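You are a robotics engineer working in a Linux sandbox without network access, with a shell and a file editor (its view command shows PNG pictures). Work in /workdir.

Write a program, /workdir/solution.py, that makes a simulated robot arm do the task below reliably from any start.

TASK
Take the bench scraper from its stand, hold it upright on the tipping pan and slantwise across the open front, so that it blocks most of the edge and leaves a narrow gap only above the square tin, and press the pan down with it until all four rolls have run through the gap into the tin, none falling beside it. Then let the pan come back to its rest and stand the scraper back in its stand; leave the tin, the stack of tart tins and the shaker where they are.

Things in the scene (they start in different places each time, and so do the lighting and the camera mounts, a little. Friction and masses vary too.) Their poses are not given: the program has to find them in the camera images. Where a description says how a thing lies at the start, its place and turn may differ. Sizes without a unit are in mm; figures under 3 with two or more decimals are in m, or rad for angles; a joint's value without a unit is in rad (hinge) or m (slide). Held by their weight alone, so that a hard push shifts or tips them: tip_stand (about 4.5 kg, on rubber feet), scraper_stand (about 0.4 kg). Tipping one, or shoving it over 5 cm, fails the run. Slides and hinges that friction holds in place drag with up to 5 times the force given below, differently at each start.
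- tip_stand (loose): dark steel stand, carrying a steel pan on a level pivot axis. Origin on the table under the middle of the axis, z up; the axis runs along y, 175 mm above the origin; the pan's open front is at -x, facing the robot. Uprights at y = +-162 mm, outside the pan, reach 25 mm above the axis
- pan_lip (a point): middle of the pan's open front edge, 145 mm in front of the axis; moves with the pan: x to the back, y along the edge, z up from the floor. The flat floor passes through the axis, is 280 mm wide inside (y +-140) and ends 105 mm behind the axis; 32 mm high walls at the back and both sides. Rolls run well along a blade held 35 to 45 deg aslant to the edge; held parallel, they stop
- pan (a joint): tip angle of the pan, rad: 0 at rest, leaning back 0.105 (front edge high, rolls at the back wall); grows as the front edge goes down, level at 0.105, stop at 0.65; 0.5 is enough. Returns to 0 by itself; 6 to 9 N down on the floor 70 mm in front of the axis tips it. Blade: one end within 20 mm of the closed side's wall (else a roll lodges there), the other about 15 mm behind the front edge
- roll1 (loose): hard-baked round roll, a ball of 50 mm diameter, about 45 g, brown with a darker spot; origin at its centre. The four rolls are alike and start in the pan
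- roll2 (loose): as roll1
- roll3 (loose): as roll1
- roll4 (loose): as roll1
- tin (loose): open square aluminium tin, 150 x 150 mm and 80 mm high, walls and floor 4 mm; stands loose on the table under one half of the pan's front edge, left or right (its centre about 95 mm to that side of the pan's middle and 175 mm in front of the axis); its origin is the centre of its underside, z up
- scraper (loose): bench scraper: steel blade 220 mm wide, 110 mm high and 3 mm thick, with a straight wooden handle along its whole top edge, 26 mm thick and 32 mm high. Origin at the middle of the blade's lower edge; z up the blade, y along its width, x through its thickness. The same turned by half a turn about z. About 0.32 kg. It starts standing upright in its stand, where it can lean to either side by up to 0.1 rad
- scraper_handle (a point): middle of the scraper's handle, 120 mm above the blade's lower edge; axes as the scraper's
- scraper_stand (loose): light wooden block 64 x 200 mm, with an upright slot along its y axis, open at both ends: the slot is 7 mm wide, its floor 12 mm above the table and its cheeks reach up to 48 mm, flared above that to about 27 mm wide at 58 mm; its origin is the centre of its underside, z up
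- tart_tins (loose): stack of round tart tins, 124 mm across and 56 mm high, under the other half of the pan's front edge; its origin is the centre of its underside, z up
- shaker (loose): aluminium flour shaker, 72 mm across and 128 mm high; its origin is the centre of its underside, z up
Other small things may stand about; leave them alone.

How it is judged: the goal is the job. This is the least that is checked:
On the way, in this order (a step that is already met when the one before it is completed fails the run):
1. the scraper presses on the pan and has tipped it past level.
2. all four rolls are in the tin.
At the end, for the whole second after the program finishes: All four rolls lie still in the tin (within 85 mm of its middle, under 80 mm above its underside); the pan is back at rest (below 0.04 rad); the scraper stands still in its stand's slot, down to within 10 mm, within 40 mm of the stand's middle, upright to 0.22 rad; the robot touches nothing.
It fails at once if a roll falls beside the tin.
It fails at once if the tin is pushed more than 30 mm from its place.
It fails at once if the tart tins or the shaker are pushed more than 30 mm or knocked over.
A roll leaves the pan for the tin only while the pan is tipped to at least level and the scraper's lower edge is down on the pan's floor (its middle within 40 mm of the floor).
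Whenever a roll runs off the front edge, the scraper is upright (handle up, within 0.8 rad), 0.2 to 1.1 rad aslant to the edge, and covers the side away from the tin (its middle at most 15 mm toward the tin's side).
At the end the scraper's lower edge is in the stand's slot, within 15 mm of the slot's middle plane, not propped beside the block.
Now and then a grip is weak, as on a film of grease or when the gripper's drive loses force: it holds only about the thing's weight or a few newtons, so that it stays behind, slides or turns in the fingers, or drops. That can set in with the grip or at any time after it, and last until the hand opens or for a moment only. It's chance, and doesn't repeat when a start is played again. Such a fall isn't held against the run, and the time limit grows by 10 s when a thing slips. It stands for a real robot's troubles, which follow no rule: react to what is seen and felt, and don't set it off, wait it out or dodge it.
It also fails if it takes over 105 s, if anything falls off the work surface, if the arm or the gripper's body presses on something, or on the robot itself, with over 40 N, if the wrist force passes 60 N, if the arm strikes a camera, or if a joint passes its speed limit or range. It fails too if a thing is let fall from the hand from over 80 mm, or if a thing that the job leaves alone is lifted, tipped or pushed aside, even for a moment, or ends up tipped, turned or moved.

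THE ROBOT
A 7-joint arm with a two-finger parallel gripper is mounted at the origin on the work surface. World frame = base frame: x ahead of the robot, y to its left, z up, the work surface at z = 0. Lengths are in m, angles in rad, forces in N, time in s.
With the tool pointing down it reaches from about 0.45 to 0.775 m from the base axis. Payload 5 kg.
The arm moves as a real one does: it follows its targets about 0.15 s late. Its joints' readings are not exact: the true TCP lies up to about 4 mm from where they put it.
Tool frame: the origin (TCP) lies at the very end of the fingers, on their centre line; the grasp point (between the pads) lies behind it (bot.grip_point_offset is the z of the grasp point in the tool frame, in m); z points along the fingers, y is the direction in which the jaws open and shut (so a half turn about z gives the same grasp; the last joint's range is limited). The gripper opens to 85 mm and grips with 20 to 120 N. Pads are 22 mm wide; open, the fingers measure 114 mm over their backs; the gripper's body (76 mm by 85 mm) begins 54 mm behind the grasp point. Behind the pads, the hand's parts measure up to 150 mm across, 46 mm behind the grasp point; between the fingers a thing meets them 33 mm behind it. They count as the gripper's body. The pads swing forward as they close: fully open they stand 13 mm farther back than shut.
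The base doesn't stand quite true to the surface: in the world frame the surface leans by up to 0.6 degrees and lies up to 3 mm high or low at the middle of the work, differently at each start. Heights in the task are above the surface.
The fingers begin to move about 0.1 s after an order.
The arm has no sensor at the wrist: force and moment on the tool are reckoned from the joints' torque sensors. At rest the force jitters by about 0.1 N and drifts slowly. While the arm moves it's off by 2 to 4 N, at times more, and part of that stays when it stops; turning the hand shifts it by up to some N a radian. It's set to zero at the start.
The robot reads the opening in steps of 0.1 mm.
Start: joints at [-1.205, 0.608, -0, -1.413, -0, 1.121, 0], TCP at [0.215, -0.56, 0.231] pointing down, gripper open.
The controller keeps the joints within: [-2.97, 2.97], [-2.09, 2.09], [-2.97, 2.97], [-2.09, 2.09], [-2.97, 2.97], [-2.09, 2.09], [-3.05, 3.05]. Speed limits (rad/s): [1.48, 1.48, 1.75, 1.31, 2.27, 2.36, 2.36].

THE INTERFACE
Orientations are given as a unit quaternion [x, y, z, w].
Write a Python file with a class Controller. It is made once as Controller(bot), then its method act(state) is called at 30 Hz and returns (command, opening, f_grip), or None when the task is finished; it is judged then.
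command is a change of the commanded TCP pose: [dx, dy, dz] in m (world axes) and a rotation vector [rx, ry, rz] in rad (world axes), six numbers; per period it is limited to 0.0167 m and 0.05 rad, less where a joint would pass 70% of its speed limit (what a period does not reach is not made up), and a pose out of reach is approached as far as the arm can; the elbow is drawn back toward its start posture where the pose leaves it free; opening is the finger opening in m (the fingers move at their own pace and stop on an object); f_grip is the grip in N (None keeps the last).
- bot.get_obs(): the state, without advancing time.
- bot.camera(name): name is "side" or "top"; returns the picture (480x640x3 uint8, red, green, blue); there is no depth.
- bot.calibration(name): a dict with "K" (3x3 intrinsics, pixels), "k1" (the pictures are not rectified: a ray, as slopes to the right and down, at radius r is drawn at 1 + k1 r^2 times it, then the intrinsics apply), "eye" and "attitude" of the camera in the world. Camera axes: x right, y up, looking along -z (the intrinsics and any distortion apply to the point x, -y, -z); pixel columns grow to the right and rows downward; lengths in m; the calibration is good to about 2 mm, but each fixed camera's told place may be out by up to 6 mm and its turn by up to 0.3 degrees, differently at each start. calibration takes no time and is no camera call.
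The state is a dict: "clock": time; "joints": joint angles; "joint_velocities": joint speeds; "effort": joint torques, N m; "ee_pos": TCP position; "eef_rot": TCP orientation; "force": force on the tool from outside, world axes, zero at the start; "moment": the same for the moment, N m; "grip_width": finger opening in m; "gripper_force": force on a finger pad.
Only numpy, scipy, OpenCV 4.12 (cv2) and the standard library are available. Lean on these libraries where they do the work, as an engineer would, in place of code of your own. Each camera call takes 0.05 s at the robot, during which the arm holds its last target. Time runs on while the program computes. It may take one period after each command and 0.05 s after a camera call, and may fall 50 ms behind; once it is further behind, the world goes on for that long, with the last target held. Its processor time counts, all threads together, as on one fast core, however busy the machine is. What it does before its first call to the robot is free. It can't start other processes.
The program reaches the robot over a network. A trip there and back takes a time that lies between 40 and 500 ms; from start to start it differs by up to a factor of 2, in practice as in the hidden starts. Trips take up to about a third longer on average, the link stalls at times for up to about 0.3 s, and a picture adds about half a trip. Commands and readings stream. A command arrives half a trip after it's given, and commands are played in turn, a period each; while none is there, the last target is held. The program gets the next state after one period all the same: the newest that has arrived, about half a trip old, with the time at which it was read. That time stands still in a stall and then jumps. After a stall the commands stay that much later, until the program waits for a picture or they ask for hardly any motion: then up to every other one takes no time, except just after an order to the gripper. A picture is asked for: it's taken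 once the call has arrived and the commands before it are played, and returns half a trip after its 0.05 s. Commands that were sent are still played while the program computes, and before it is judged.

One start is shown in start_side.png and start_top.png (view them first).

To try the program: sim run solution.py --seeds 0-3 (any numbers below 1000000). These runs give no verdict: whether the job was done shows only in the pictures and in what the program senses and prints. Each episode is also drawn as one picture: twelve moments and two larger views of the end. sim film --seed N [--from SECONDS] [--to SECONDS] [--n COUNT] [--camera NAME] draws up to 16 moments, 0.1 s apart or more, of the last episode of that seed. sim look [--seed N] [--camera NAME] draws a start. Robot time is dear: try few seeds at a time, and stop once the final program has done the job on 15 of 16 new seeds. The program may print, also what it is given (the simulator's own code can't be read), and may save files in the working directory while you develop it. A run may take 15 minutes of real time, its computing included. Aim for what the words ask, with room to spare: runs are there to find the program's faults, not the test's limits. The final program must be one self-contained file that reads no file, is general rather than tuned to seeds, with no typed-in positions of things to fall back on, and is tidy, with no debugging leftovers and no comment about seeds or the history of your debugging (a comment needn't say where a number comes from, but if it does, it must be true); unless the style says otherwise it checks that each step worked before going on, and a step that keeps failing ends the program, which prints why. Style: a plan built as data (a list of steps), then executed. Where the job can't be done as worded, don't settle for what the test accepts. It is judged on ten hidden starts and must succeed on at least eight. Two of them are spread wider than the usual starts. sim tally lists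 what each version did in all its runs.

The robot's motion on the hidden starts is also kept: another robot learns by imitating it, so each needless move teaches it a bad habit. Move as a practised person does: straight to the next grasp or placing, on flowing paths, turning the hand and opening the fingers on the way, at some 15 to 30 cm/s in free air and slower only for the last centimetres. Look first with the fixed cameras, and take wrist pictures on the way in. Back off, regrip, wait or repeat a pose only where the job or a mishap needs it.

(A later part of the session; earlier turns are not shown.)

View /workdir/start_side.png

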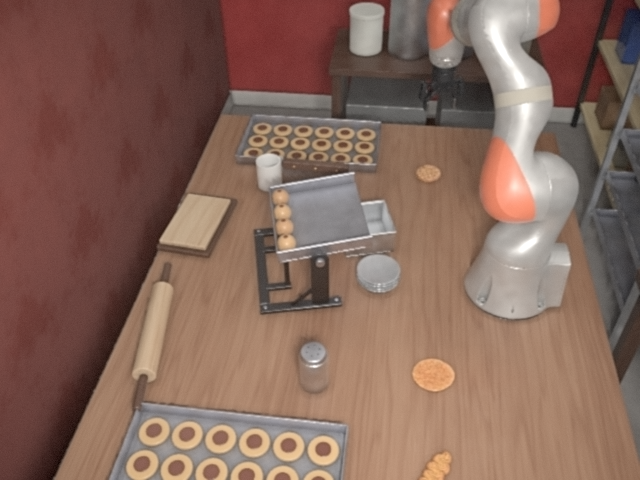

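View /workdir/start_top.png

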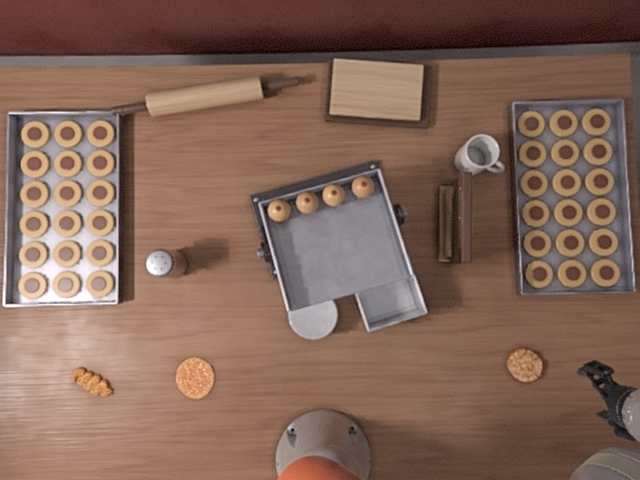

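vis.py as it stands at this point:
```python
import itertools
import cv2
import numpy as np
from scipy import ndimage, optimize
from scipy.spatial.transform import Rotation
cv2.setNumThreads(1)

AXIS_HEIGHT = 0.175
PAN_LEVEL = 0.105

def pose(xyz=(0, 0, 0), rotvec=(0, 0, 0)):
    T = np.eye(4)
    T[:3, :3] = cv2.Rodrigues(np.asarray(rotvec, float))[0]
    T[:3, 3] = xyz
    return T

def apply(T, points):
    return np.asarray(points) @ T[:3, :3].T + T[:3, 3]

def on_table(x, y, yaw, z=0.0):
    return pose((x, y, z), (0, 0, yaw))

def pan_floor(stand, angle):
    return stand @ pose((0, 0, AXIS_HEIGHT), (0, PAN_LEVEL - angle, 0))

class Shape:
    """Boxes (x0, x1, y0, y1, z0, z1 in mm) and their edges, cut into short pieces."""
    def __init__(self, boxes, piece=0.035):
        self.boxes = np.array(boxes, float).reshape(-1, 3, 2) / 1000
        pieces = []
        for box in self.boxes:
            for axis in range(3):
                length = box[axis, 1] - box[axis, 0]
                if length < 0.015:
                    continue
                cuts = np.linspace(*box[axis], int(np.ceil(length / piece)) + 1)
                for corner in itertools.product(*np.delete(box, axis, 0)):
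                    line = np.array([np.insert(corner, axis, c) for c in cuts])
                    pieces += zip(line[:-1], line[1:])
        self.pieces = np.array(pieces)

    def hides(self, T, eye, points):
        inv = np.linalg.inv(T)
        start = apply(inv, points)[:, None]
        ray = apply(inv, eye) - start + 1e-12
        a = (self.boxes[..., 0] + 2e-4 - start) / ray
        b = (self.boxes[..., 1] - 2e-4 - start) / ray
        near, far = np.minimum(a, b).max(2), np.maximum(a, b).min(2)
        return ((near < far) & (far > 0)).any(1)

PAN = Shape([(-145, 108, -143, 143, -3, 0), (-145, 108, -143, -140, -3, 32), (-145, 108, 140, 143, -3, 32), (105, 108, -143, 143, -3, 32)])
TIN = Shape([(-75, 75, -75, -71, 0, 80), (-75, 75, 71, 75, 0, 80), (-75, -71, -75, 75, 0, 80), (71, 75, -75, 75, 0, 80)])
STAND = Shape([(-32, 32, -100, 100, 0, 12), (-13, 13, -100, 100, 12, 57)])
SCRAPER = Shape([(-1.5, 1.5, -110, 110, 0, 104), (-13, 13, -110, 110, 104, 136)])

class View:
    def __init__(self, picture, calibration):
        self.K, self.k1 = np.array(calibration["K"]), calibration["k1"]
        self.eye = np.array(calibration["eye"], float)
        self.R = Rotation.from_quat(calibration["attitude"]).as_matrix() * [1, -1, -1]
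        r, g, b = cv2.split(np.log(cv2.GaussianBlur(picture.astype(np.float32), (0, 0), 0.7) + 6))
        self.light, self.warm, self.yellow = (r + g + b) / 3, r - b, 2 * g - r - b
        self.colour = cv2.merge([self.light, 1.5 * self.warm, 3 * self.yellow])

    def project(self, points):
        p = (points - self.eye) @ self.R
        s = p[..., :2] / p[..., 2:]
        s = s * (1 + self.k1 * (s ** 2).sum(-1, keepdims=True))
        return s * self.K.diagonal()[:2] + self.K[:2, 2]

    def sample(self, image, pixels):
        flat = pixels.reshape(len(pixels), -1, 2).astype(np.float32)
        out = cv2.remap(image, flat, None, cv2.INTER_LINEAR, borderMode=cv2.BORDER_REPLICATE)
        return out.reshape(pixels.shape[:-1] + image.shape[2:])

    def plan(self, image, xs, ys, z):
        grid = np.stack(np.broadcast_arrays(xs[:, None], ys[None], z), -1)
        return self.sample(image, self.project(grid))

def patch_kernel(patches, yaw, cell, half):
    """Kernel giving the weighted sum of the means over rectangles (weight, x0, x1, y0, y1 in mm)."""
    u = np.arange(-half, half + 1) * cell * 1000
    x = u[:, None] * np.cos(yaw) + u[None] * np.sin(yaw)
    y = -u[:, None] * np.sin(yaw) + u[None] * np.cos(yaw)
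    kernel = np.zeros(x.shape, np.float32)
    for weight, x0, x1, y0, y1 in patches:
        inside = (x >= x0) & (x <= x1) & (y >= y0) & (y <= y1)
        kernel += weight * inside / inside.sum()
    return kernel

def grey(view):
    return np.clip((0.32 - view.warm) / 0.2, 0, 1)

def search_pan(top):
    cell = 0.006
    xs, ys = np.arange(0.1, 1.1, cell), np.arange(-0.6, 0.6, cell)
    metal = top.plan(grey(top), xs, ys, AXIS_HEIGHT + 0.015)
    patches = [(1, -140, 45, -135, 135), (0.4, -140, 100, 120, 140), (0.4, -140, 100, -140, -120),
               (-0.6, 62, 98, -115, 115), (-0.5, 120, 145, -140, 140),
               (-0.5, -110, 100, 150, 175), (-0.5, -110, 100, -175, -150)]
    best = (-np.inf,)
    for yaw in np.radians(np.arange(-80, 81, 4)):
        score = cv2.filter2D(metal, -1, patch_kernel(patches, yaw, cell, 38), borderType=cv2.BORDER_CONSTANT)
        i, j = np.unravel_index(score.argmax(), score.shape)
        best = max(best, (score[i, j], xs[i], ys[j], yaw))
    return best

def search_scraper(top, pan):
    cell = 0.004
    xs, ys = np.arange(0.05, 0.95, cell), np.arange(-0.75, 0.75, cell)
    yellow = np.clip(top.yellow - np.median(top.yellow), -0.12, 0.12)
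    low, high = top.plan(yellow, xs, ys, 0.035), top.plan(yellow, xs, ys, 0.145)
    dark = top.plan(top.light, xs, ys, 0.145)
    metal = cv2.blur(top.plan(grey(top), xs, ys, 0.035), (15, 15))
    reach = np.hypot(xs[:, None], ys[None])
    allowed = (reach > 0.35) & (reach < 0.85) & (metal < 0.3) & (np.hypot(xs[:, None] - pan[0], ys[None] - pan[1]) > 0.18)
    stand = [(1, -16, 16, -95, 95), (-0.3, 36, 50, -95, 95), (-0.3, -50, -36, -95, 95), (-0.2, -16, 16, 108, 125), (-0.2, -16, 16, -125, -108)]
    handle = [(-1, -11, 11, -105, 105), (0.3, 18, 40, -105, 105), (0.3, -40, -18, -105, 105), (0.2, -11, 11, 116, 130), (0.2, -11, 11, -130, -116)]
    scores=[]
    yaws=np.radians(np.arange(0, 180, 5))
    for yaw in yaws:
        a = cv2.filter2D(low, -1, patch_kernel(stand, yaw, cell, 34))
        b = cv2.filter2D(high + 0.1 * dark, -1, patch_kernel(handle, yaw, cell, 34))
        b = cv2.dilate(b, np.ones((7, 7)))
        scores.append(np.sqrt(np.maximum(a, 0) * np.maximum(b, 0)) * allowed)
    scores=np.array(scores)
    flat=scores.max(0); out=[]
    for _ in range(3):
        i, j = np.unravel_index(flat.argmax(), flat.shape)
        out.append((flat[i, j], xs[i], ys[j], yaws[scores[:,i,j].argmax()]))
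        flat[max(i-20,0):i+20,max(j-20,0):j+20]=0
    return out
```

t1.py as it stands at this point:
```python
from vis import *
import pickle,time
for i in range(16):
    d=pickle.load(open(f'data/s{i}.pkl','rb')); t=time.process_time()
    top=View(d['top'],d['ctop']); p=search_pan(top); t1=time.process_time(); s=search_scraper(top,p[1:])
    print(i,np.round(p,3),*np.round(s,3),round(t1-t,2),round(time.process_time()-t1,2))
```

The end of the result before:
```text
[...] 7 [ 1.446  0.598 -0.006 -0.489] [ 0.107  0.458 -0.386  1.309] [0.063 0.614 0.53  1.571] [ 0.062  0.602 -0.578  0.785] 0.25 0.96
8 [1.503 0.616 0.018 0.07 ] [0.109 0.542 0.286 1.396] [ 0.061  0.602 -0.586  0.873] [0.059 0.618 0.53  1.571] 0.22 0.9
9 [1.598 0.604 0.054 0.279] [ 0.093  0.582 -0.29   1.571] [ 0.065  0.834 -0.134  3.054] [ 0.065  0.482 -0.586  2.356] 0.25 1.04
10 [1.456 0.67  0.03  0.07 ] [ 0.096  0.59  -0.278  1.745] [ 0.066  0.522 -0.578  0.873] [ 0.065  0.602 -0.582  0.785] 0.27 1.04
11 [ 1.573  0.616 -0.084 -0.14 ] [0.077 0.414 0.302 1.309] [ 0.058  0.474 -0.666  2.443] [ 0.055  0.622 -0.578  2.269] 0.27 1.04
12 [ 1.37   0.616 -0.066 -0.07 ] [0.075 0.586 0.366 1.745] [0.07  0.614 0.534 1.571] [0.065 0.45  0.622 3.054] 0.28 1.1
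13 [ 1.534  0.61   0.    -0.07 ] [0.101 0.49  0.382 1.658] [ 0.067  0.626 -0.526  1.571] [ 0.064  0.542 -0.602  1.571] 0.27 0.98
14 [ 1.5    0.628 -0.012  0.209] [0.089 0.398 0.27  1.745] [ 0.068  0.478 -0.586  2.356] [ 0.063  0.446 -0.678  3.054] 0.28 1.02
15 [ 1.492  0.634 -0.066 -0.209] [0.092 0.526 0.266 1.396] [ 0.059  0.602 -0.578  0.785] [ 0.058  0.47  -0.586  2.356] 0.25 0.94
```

```bash
cd /workdir; python3 - <<'E'
s=open('vis.py').read()
s=s[:s.index('def search_scraper')]+'''
def ridges(plan, width, flank, length):
    """How much a bar along the rows stands out from both flanks where it is weakest; sizes in cells."""
    bar = cv2.blur(plan, (7, width))
    side = cv2.blur(plan, (7, 3))
    ridge = bar - (np.roll(side, flank, 0) + np.roll(side, -flank, 0)) / 2
    weakest = cv2.erode(ridge, np.ones((1, length - 14)))
    return np.maximum(np.minimum(2 * weakest, cv2.blur(ridge, (length, 1))), 0)

def search_scraper(top, pan):
    cell = 0.004
    xs, ys = np.arange(-0.25, 1.25, cell), np.arange(-0.75, 0.75, cell)
    yellow = np.clip(top.yellow - np.median(top.yellow), -0.15, 0.15)
    stand = top.plan(yellow, xs, ys, 0.035)
    handle = top.plan(-yellow - 0.1 * top.light, xs, ys, 0.145)
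    metal = cv2.blur(top.plan(grey(top), xs, ys, 0.035), (15, 15))
    reach = np.hypot(xs[:, None], ys[None])
    allowed = (reach > 0.35) & (reach < 0.85) & (metal < 0.3) & (np.hypot(xs[:, None] - pan[0], ys[None] - pan[1]) > 0.18)
    size = stand.shape[::-1]
    scores, yaws = [], np.arange(0, 180, 4)
    for yaw in yaws:
        turn = cv2.getRotationMatrix2D((size[0] / 2, size[1] / 2), -float(yaw), 1)
        a = ridges(cv2.warpAffine(stand, turn, size), 7, 10, 51)
        b = ridges(cv2.warpAffine(handle, turn, size), 5, 7, 55)
        both = np.sqrt(a * cv2.dilate(b, np.ones((9, 5))))
        scores.append(cv2.warpAffine(both, turn, size, flags=cv2.WARP_INVERSE_MAP) * allowed)
    scores=np.array(scores)
    flat=scores.max(0); out=[]
    for _ in range(3):
        i, j = np.unravel_index(flat.argmax(), flat.shape)
        out.append((flat[i, j], xs[i], ys[j], np.radians(yaws[scores[:,i,j].argmax()])))
        flat[max(i-20,0):i+20,max(j-20,0):j+20]=0
    return out
'''
open('vis.py','w').write(s)
E
python3 t1.py
```

```text
0 [ 1.542  0.634 -0.12  -0.209] [0.089 0.422 0.322 1.396] [ 0.07   0.294 -0.75   1.676] [ 0.054  0.83  -0.17   3.002] 0.31 1.03
1 [ 1.502  0.622 -0.078 -0.209] [ 0.158 -0.25  -0.514  3.072] [ 0.157 -0.25   0.402  0.07 ] [ 0.157 -0.25   0.51   0.07 ] 0.29 0.83
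2 [ 1.579  0.568 -0.114 -0.559] [0.109 0.558 0.31  1.676] [0.085 0.202 0.746 1.536] [0.08  0.318 0.746 1.466] 0.3 0.83
3 [ 1.526  0.61   0.006 -0.07 ] [ 0.17  -0.25   0.286  0.07 ] [ 0.161 -0.25  -0.518  3.072] [ 0.159 -0.25  -0.346  3.072] 0.27 0.69
4 [ 1.546  0.61  -0.108 -0.419] [0.101 0.458 0.314 1.815] [0.073 0.706 0.47  1.536] [0.069 0.622 0.474 1.536] 0.25 0.72
5 [ 1.525  0.616  0.03  -0.07 ] [0.09  0.19  0.742 1.536] [0.085 0.706 0.47  1.536] [0.083 0.558 0.474 1.536] 0.26 0.66
6 [ 1.59   0.646 -0.036 -0.07 ] [ 0.171 -0.25   0.286  0.07 ] [ 0.171 -0.25   0.518  0.07 ] [ 0.17  -0.25   0.402  0.07 ] 0.24 0.68
7 [ 1.446  0.598 -0.006 -0.489] [ 0.108  0.454 -0.386  1.326] [ 0.068  0.826 -0.158  3.072] [ 0.05   0.254 -0.75   1.676] 0.24 0.74
8 [1.503 0.616 0.018 0.07 ] [ 0.173 -0.25   0.51   0.07 ] [ 0.173 -0.25   0.398  0.07 ] [ 0.172 -0.25   0.282  0.07 ] 0.25 0.85
9 [1.598 0.604 0.054 0.279] [ 0.105  0.586 -0.294  1.536] [ 0.096  0.838 -0.142  3.072] [0.077 0.182 0.742 1.536] 0.26 0.71
10 [1.456 0.67  0.03  0.07 ] [ 0.101  0.59  -0.278  1.745] [0.064 0.166 0.742 1.536] [ 0.062  0.822 -0.186  3.072] 0.28 0.73
11 [ 1.573  0.616 -0.084 -0.14 ] [ 0.15  -0.246  0.25   0.07 ] [ 0.149 -0.246  0.358  0.07 ] [ 0.138 -0.246  0.438  0.07 ] 0.3 0.79
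12 [ 1.37   0.616 -0.066 -0.07 ] [0.083 0.326 0.742 1.466] [0.08  0.586 0.366 1.745] [ 0.06   0.826 -0.154  3.072] 0.28 0.74
13 [ 1.534  0.61   0.    -0.07 ] [ 0.163 -0.25   0.286  0.07 ] [ 0.161 -0.25   0.518  0.07 ] [ 0.161 -0.25   0.402  0.07 ] 0.27 0.78
14 [ 1.5    0.628 -0.012  0.209] [ 0.162 -0.25  -0.518  3.072] [ 0.16  -0.25  -0.402  3.072] [ 0.159 -0.25  -0.286  3.072] 0.28 0.73
15 [ 1.492  0.634 -0.066 -0.209] [0.099 0.522 0.27  1.326] [0.071 0.202 0.746 1.536] [0.07  0.306 0.738 1.466] 0.27 0.73
```

```bash
cd /workdir; python3 - <<'E'
s=open('vis.py').read()
s=s[:s.index('def ridges')]+'''
def bars(plan, width, flank, length):
    """How much a bar along the rows stands out from its flanks and its ends; sizes in cells."""
    bar = cv2.blur(plan, (5, width))
    side = cv2.blur(plan, (5, 3))
    ridge = bar - (np.roll(side, flank, 0) + np.roll(side, -flank, 0)) / 2
    weakest = cv2.erode(ridge, np.ones((1, length - 10)))
    beyond = np.maximum(np.roll(ridge, length // 2 + 5, 1), np.roll(ridge, -(length // 2 + 5), 1))
    return np.maximum(np.minimum(2 * weakest, cv2.blur(ridge, (length, 1)) - np.maximum(beyond, 0)), 0)

def search_scraper(top, pan):
    cell = 0.005
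    xs, ys = np.arange(-0.2, 1.1, cell), np.arange(-0.65, 0.65, cell)
    yellow = np.clip(top.yellow - np.median(top.yellow), -0.15, 0.15)
    stand = top.plan(yellow, xs, ys, 0.035)
    handle = top.plan(-yellow - 0.1 * top.light, xs, ys, 0.145)
    metal = cv2.blur(top.plan(grey(top), xs, ys, 0.035), (11, 11))
    reach = np.hypot(xs[:, None], ys[None])
    allowed = (reach > 0.35) & (reach < 0.82) & (xs[:, None] > 0.1) & (metal < 0.2) & (np.hypot(xs[:, None] - pan[0], ys[None] - pan[1]) > 0.18)
    size = stand.shape[::-1]
    scores, yaws = [], np.arange(0, 180, 4)
    for yaw in yaws:
        turn = cv2.getRotationMatrix2D((size[0] / 2, size[1] / 2), -float(yaw), 1)
        a = bars(cv2.warpAffine(stand, turn, size), 5, 8, 41)
        b = bars(cv2.warpAffine(handle, turn, size), 5, 6, 45)
        both = np.sqrt(a * cv2.dilate(b, np.ones((7, 5))))
        scores.append(cv2.warpAffine(both, turn, size, flags=cv2.WARP_INVERSE_MAP | cv2.INTER_NEAREST) * allowed)
    scores=np.array(scores)
    flat=scores.max(0); out=[]
    for _ in range(3):
        i, j = np.unravel_index(flat.argmax(), flat.shape)
        out.append((flat[i, j], xs[i], ys[j], np.radians(yaws[scores[:,i,j].argmax()])))
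        flat[max(i-20,0):i+20,max(j-20,0):j+20]=0
    return out

def fit(scene, start, spread, views, rounds=(1.0, 0.3), prior=0.5):
    """Find the parameters at which the edges of scene(parameters) lie on edges in the views.

    scene gives a list of (shape, pose, weight); weight 0 only hides others."""
    start, spread = np.array(start, float), np.array(spread, float)
    offsets = np.arange(-14, 14.1, 0.5)
    rng = np.random.default_rng(0)
    p = start.copy()
    def pieces(p):
        return np.concatenate([apply(T, shape.pieces) for shape, T, w in scene(p) if w])
    for scale in rounds:
        things = scene(p)
        ends = pieces(p)
        weight = np.concatenate([np.full(len(s.pieces), w) for s, _, w in things if w])
        moved = np.array([pieces(p + 0.01 * step).mean(1) for step in np.diag(spread)])
        profiles, slopes = [], []
        for view in views:
            seen = ~np.any([s.hides(T, view.eye, ends.mean(1)) for s, T, _ in things], 0)
            a, b = view.project(ends[seen]).transpose(1, 0, 2)
            length = np.linalg.norm(b - a, axis=1)
            normal = (b - a)[:, ::-1] * [1, -1] / length[:, None]
            along = a[:, None] + np.linspace(0.1, 0.9, 7)[:, None] * (b - a)[:, None]
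            colour = view.sample(view.colour, along[:, :, None] + offsets[:, None] * normal[:, None, None]).mean(1)
            step = np.linalg.norm(ndimage.gaussian_filter1d(colour, 1.0, axis=1, order=1), axis=2) * 2
            profiles.append(step / (step + 0.1) * (weight[seen] * length / 10)[:, None])
            shift = view.project(moved[:, seen]) - view.project(ends[seen].mean(1))
            slopes.append((shift * normal).sum(2).T / 0.01)
        profile, slope = np.concatenate(profiles), np.concatenate(slopes)
        rows = np.arange(len(profile))[:, None] * len(offsets)
        def cost(u):
            at = np.clip((slope @ u - offsets[0]) * 2, 0, len(offsets) - 1.001)
            k = at.astype(int)
            score = profile.take(rows + k) * (k + 1 - at) + profile.take(rows + k + 1) * (at - k)
            return prior * ((u + ((p - start) / spread)[:, None]) ** 2).sum(0) - score.sum(0)
        best = optimize.differential_evolution(cost, [(-scale, scale)] * len(p), x0=np.zeros(len(p)), vectorized=True, updating="deferred", strategy="randtobest1bin",
                                               popsize=20, maxiter=35, tol=1e-4, polish=False, seed=rng)
        p = p + best.x * spread
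    total = profile.max(1).sum()
    return p, -best.fun / total, -best.fun
'''
open('vis.py','w').write(s)
E
cat > dbg.py <<'E'
import numpy as np,cv2
from vis import apply
def draw(img,view,things,centre,w,h,z):
    c=view.project(np.array(centre)); x0,y0=c[0]-w/2,c[1]-h/2
    M=np.array([[z,0,-x0*z],[0,z,-y0*z]])
    im=cv2.warpAffine(img[:,:,::-1],M,(w*z,h*z),flags=cv2.INTER_CUBIC)
    im=(255*(im/255.)**0.75).astype('u1')
    for s,T,wt in things:
        e=apply(T,s.pieces); seen=~np.any([s2.hides(T2,view.eye,e.mean(1)) for s2,T2,_ in things],0)
        for a,b in (view.project(e[seen])-[x0,y0])*z:
            a,b=a+(b-a)*.2,b+(a-b)*.2
            cv2.line(im,tuple(int(v*16) for v in a),tuple(int(v*16) for v in b),(0,255,0) if wt else (255,0,0),1,cv2.LINE_AA,4)
    return im
def grid(ims,n):
    ims=list(ims)
    while len(ims)%n: ims.append(ims[0]*0)
    return np.vstack([np.hstack(ims[k:k+n]) for k in range(0,len(ims),n)])
E
cat > t2.py <<'E'
from vis import *
from dbg import *
import pickle,time
A=[];B=[]
for i in range(16):
    d=pickle.load(open(f'data/s{i}.pkl','rb')); t=time.process_time()
    top=View(d['top'],d['ctop']);side=View(d['side'],d['cside']); p=search_pan(top); s=search_scraper(top,p[1:]);t1=time.process_time()
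    ps=lambda p:[(PAN,pan_floor(on_table(*p),0),1)]
    pt,q1,_=fit(ps,p[1:],[.015,.015,.06],[top]); pq,q2,_=fit(ps,pt,[.02,.02,.02],[side])
    def ss(p):
        S=on_table(*p[:3]); return [(STAND,S,1),(SCRAPER,S@pose((0,p[3],.012),(0,p[4],0)),1),(PAN,pan_floor(on_table(*pt),0),0)]
    st,q3,_=fit(ss,[*s[0][1:3],s[0][3]-np.pi/2+np.pi/2,0,0],[.015,.015,.07,.01,.11],[top])
    sq,q4,_=fit(ss,st,[.02,.02,.02,.005,.03],[side])
    print(i,[round(float(x[0]),3) for x in s],np.round(pt,3),np.round((pq-pt)*1e3),np.round(st,3),np.round((sq-st)*1e3),np.round([q1,q2,q3,q4,t1-t,time.process_time()-t1],2))
    A+=[draw(d['top'],top,ps(pt),[*pt[:2],.17],160,160,3),draw(d['side'],side,ps(pq),[*pt[:2],.17],160,160,3)]
    B+=[draw(d['top'],top,ss(st),[*st[:2],.07],60,120,4),draw(d['side'],side,ss(sq),[*st[:2],.07],100,120,4)]
cv2.imwrite('a.png',grid(A[:12],4));cv2.imwrite('b.png',grid(B[:18],6))
E
python3 t2.py
```

View /workdir/a.png

View /workdir/b.png

```text
0 [0.073, 0.021, 0.017] [ 0.627 -0.122 -0.252] [-7.  9.  9.] [0.424 0.338 1.378 0.005 0.015] [-9. -3.  1.  1. 10.] [0.85 0.81 0.8  0.7  0.67 0.67]
1 [0.107, 0.019, 0.013] [ 0.616 -0.083 -0.204] [ 4. -2.  2.] [ 0.623  0.3    1.634  0.    -0.012] [ 5. -6.  1. -1.  9.] [0.89 0.82 0.82 0.81 0.63 0.62]
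2 [0.094, 0.033, 0.02] [ 0.559 -0.118 -0.577] [-0.  6.  2.] [0.556 0.324 1.664 0.005 0.022] [ 3. -1. -4.  1. 17.] [0.84 0.8  0.82 0.71 0.58 0.63]
3 [0.083, 0.042, 0.03] [ 0.598  0.004 -0.04 ] [-1.  5. -2.] [ 0.503 -0.295  1.627  0.003  0.027] [ -2.   5.  -1.  -0. -16.] [0.9  0.84 0.82 0.69 0.66 0.6 ]
4 [0.092, 0.046, 0.035] [ 0.602 -0.11  -0.444] [ 1. -5.  3.] [ 0.455  0.326  1.785 -0.002 -0.11 ] [ -5.  -1.   9.   2. -30.] [0.88 0.81 0.72 0.66 0.69 0.64]
5 [0.071, 0.061, 0.043] [ 0.606  0.026 -0.052] [ 1. 12. 16.] [ 0.515 -0.439  1.58  -0.002 -0.013] [  9.   3.  -1.  -1. -10.] [0.89 0.81 0.65 0.66 0.57 0.59]
6 [0.06, 0.051, 0.044] [ 0.638 -0.039 -0.051] [2. 4. 0.] [ 0.614  0.267  1.526  0.004 -0.026] [ 4. 18. -3. -0. 25.] [0.86 0.79 0.64 0.69 0.59 0.63]
7 [0.101, 0.012, 0.009] [ 0.588 -0.003 -0.467] [3. 6. 6.] [ 0.454 -0.397  1.326  0.005  0.042] [  0.  -0.   2.  -0. -28.] [0.91 0.83 0.78 0.71 0.72 0.7 ]
8 [0.108, 0.032, 0.03] [0.607 0.016 0.067] [-5.  1.  0.] [ 5.490e-01  2.750e-01  1.393e+00 -1.000e-03  5.500e-02] [-2. 20. -2.  3. -4.] [0.87 0.78 0.66 0.68 0.63 0.63]
9 [0.086, 0.034, 0.019] [0.604 0.052 0.253] [-8. 21. 17.] [ 0.587 -0.306  1.553 -0.005  0.012] [  9. -14.   5.   2.   4.] [0.88 0.77 0.79 0.62 0.69 0.68]
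10 [0.094, 0.027, 0.027] [0.666 0.031 0.01 ] [-1.  8.  9.] [ 0.594 -0.291  1.747 -0.003  0.003] [-2.  6.  1. -0.  8.] [0.87 0.74 0.83 0.58 0.69 0.67]
11 [0.07, 0.028, 0.019] [ 0.61  -0.09  -0.147] [12.  9.  0.] [ 4.120e-01  3.200e-01  1.364e+00 -1.000e-03  2.100e-02] [15.  3.  1.  0. -0.] [0.87 0.8  0.79 0.66 0.62 0.56]
12 [0.069, 0.033, 0.03] [ 0.608 -0.069 -0.07 ] [9. 0. 0.] [ 0.588  0.379  1.717 -0.005  0.011] [  1.   0.  -1.   0. -13.] [0.85 0.83 0.79 0.77 0.58 0.59]
13 [0.096, 0.025, 0.01] [ 0.597 -0.003 -0.034] [-10.  -1.   3.] [ 0.489  0.395  1.683 -0.006  0.003] [-13.  -6.   1.   0. -19.] [0.86 0.85 0.8  0.75 0.58 0.59]
14 [0.09, 0.034, 0.029] [ 0.623 -0.018  0.195] [ 8.  0. -0.] [ 0.385  0.286  1.81  -0.004 -0.021] [ 8.  2.  1.  0. 12.] [0.9  0.79 0.77 0.72 0.62 0.65]
15 [0.092, 0.038, 0.016] [ 0.632 -0.073 -0.197] [-7. 12.  2.] [ 0.53   0.276  1.361 -0.004  0.07 ] [ -5.   6.  -2.  -0. -26.] [0.89 0.83 0.7  0.73 0.67 0.69]
```

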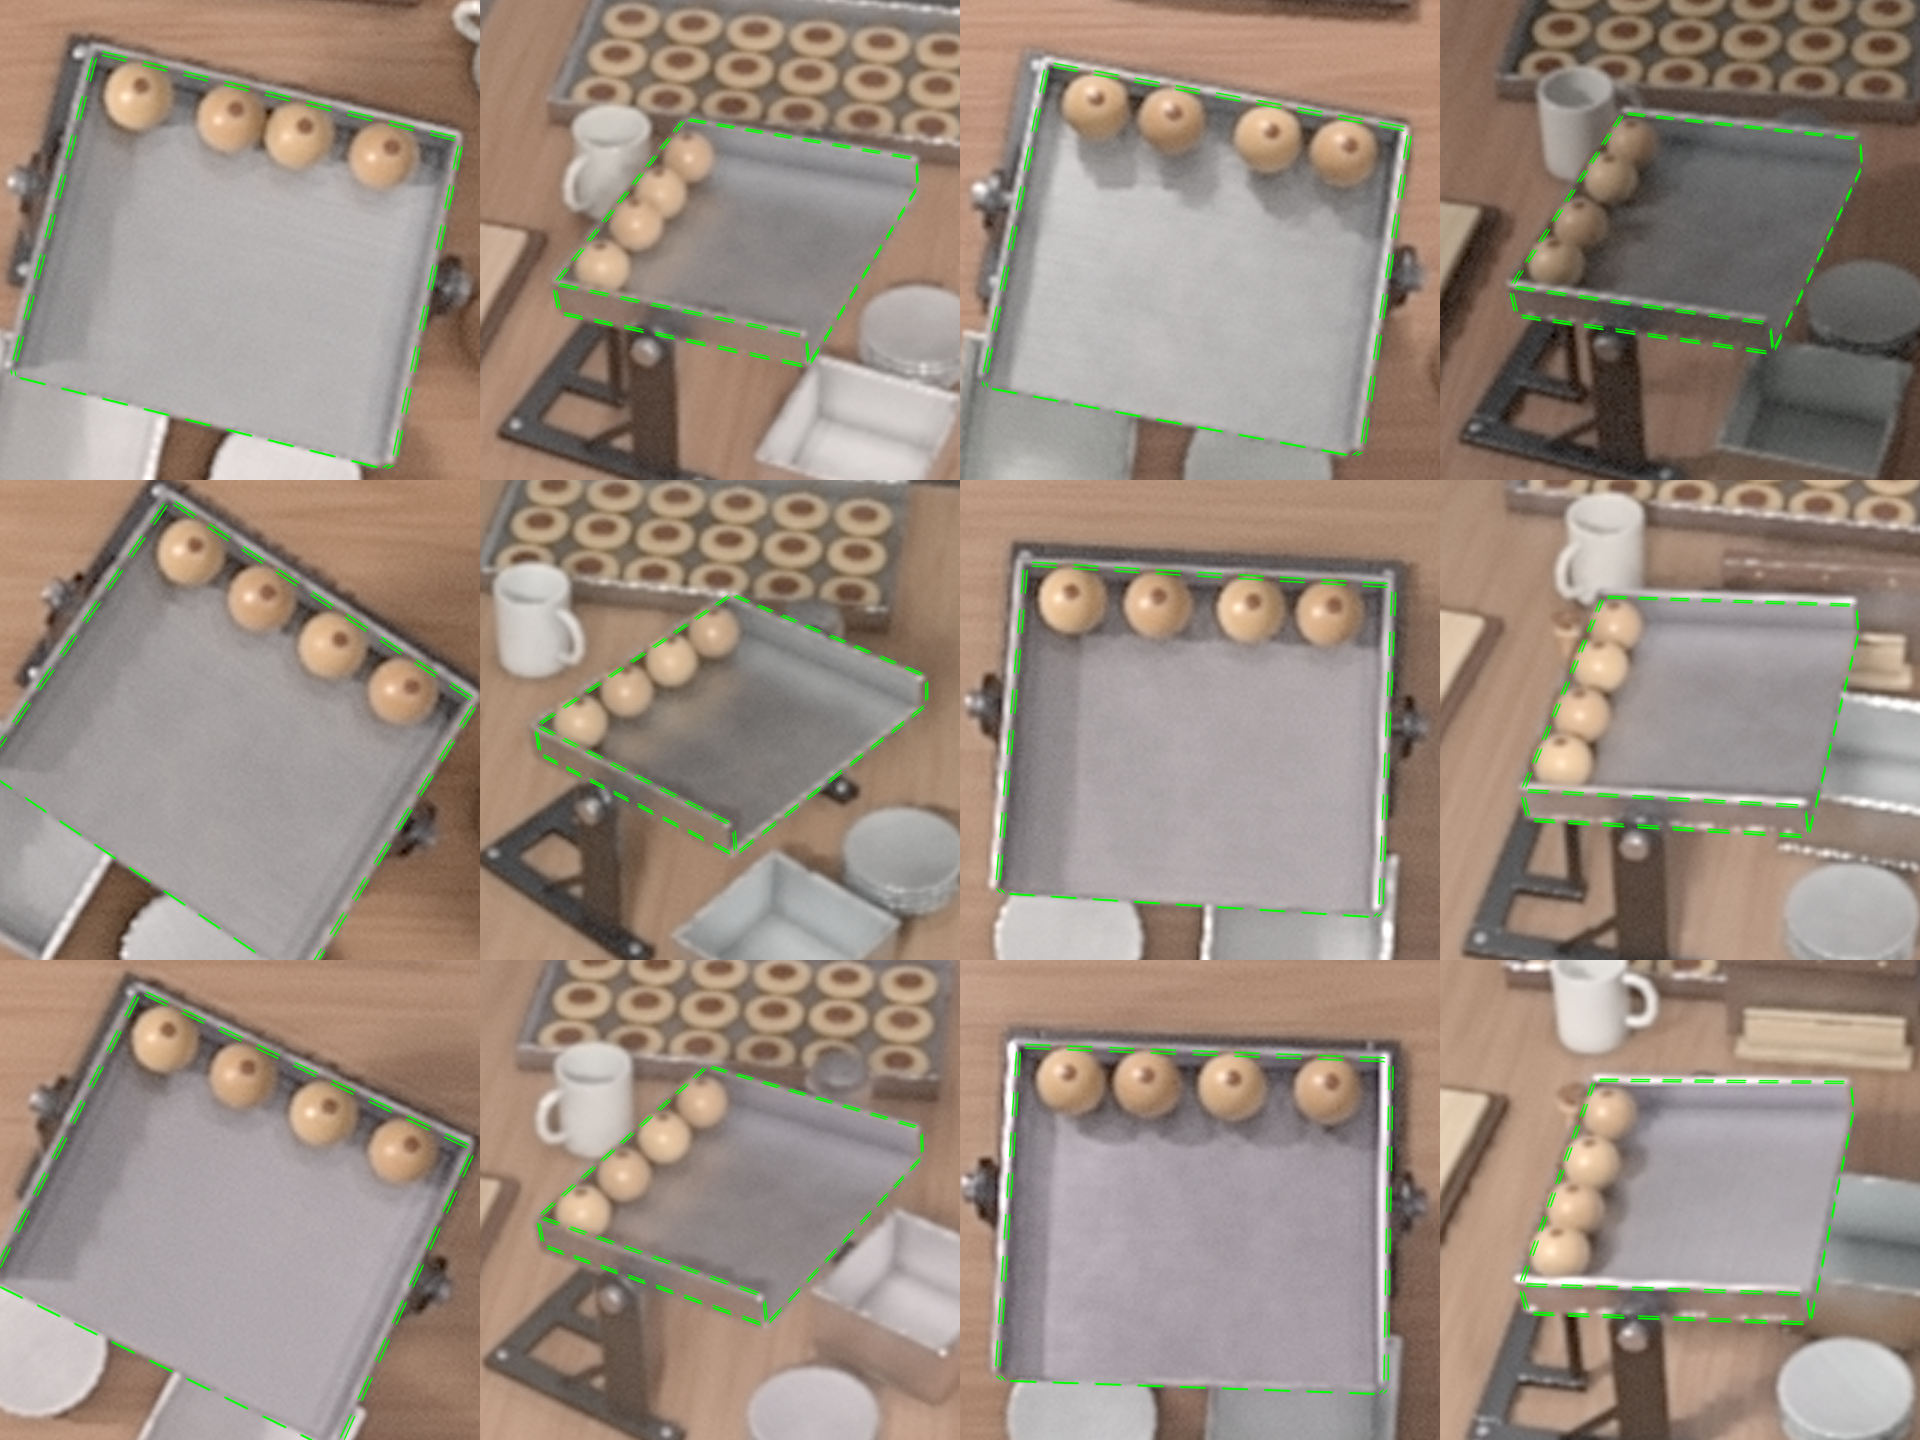

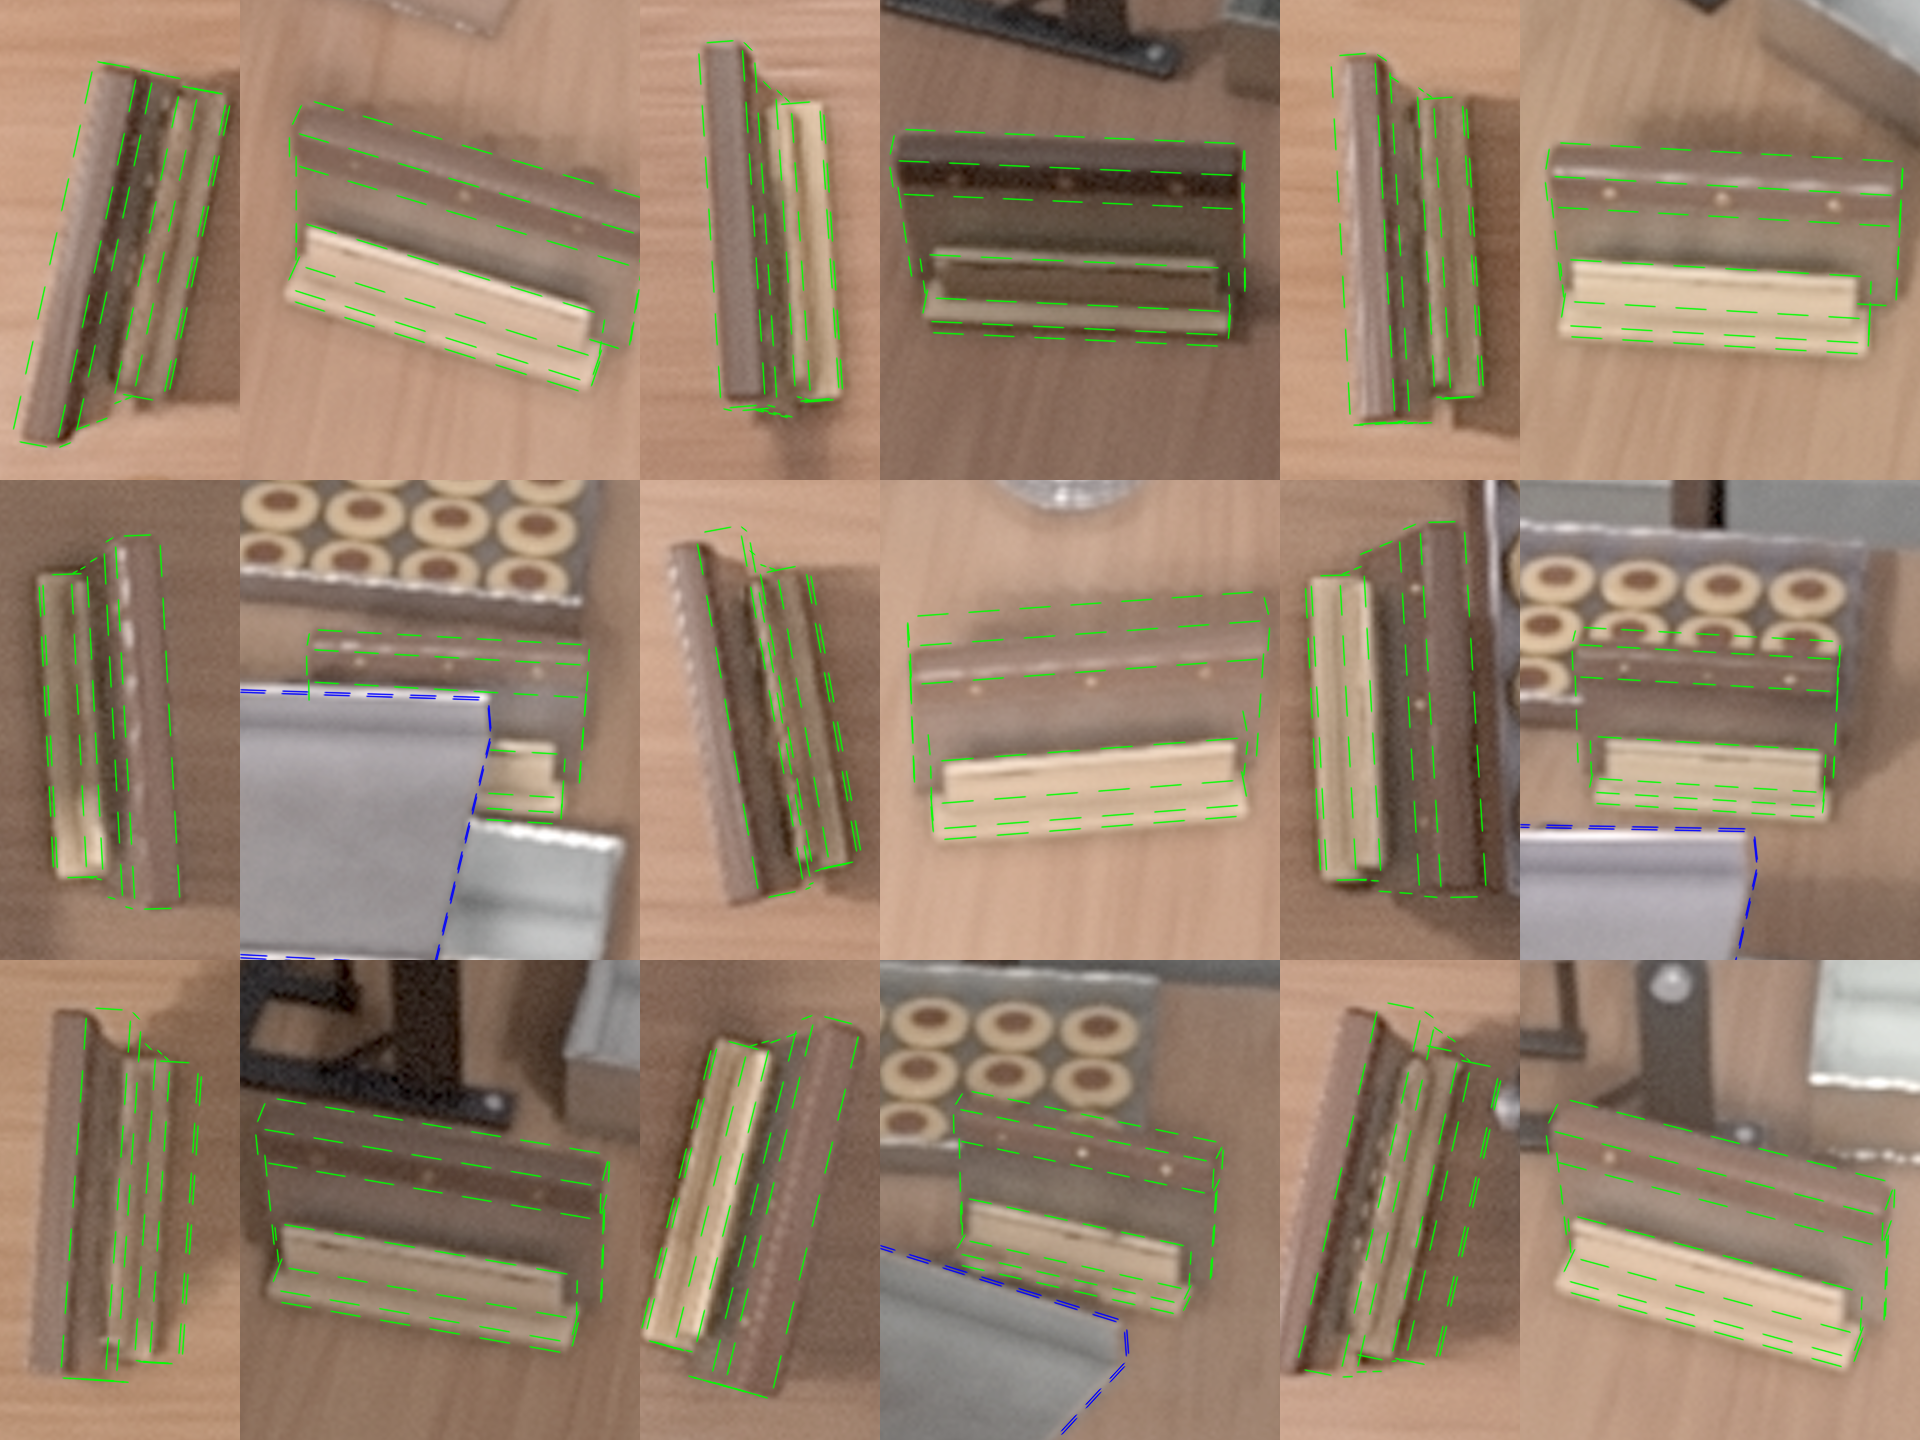

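```bash
cd /workdir; cat > t3.py <<'E'
from vis import *
from dbg import *
import pickle
A=[]
for i in (0,1,2,5):
    d=pickle.load(open(f'data/s{i}.pkl','rb'))
    for c,cen in(('top',(.05,0,0)),('side',(0,0,.05))):
        v=View(d[c],d['c'+c]); z=4;w=120
        im=draw(d[c],v,[],cen,w,w,z); o=v.project(np.array(cen))-w/2
        for r,h in((.12,0),):
            a=np.linspace(0,6.28,40); P=np.c_[r*np.cos(a),r*np.sin(a),a*0+h]
            for q in (v.project(P)-o)*z: cv2.circle(im,tuple(int(x) for x in q),1,(0,255,0),-1)
        A.append(im)
        A.append(draw(cv2.merge([np.clip(v.warm*300+50,0,255).astype('u1')]*3),v,[],cen,w,w,z))
cv2.imwrite('a.png',grid(A,4))
E
python3 t3.py
```

View /workdir/a.png

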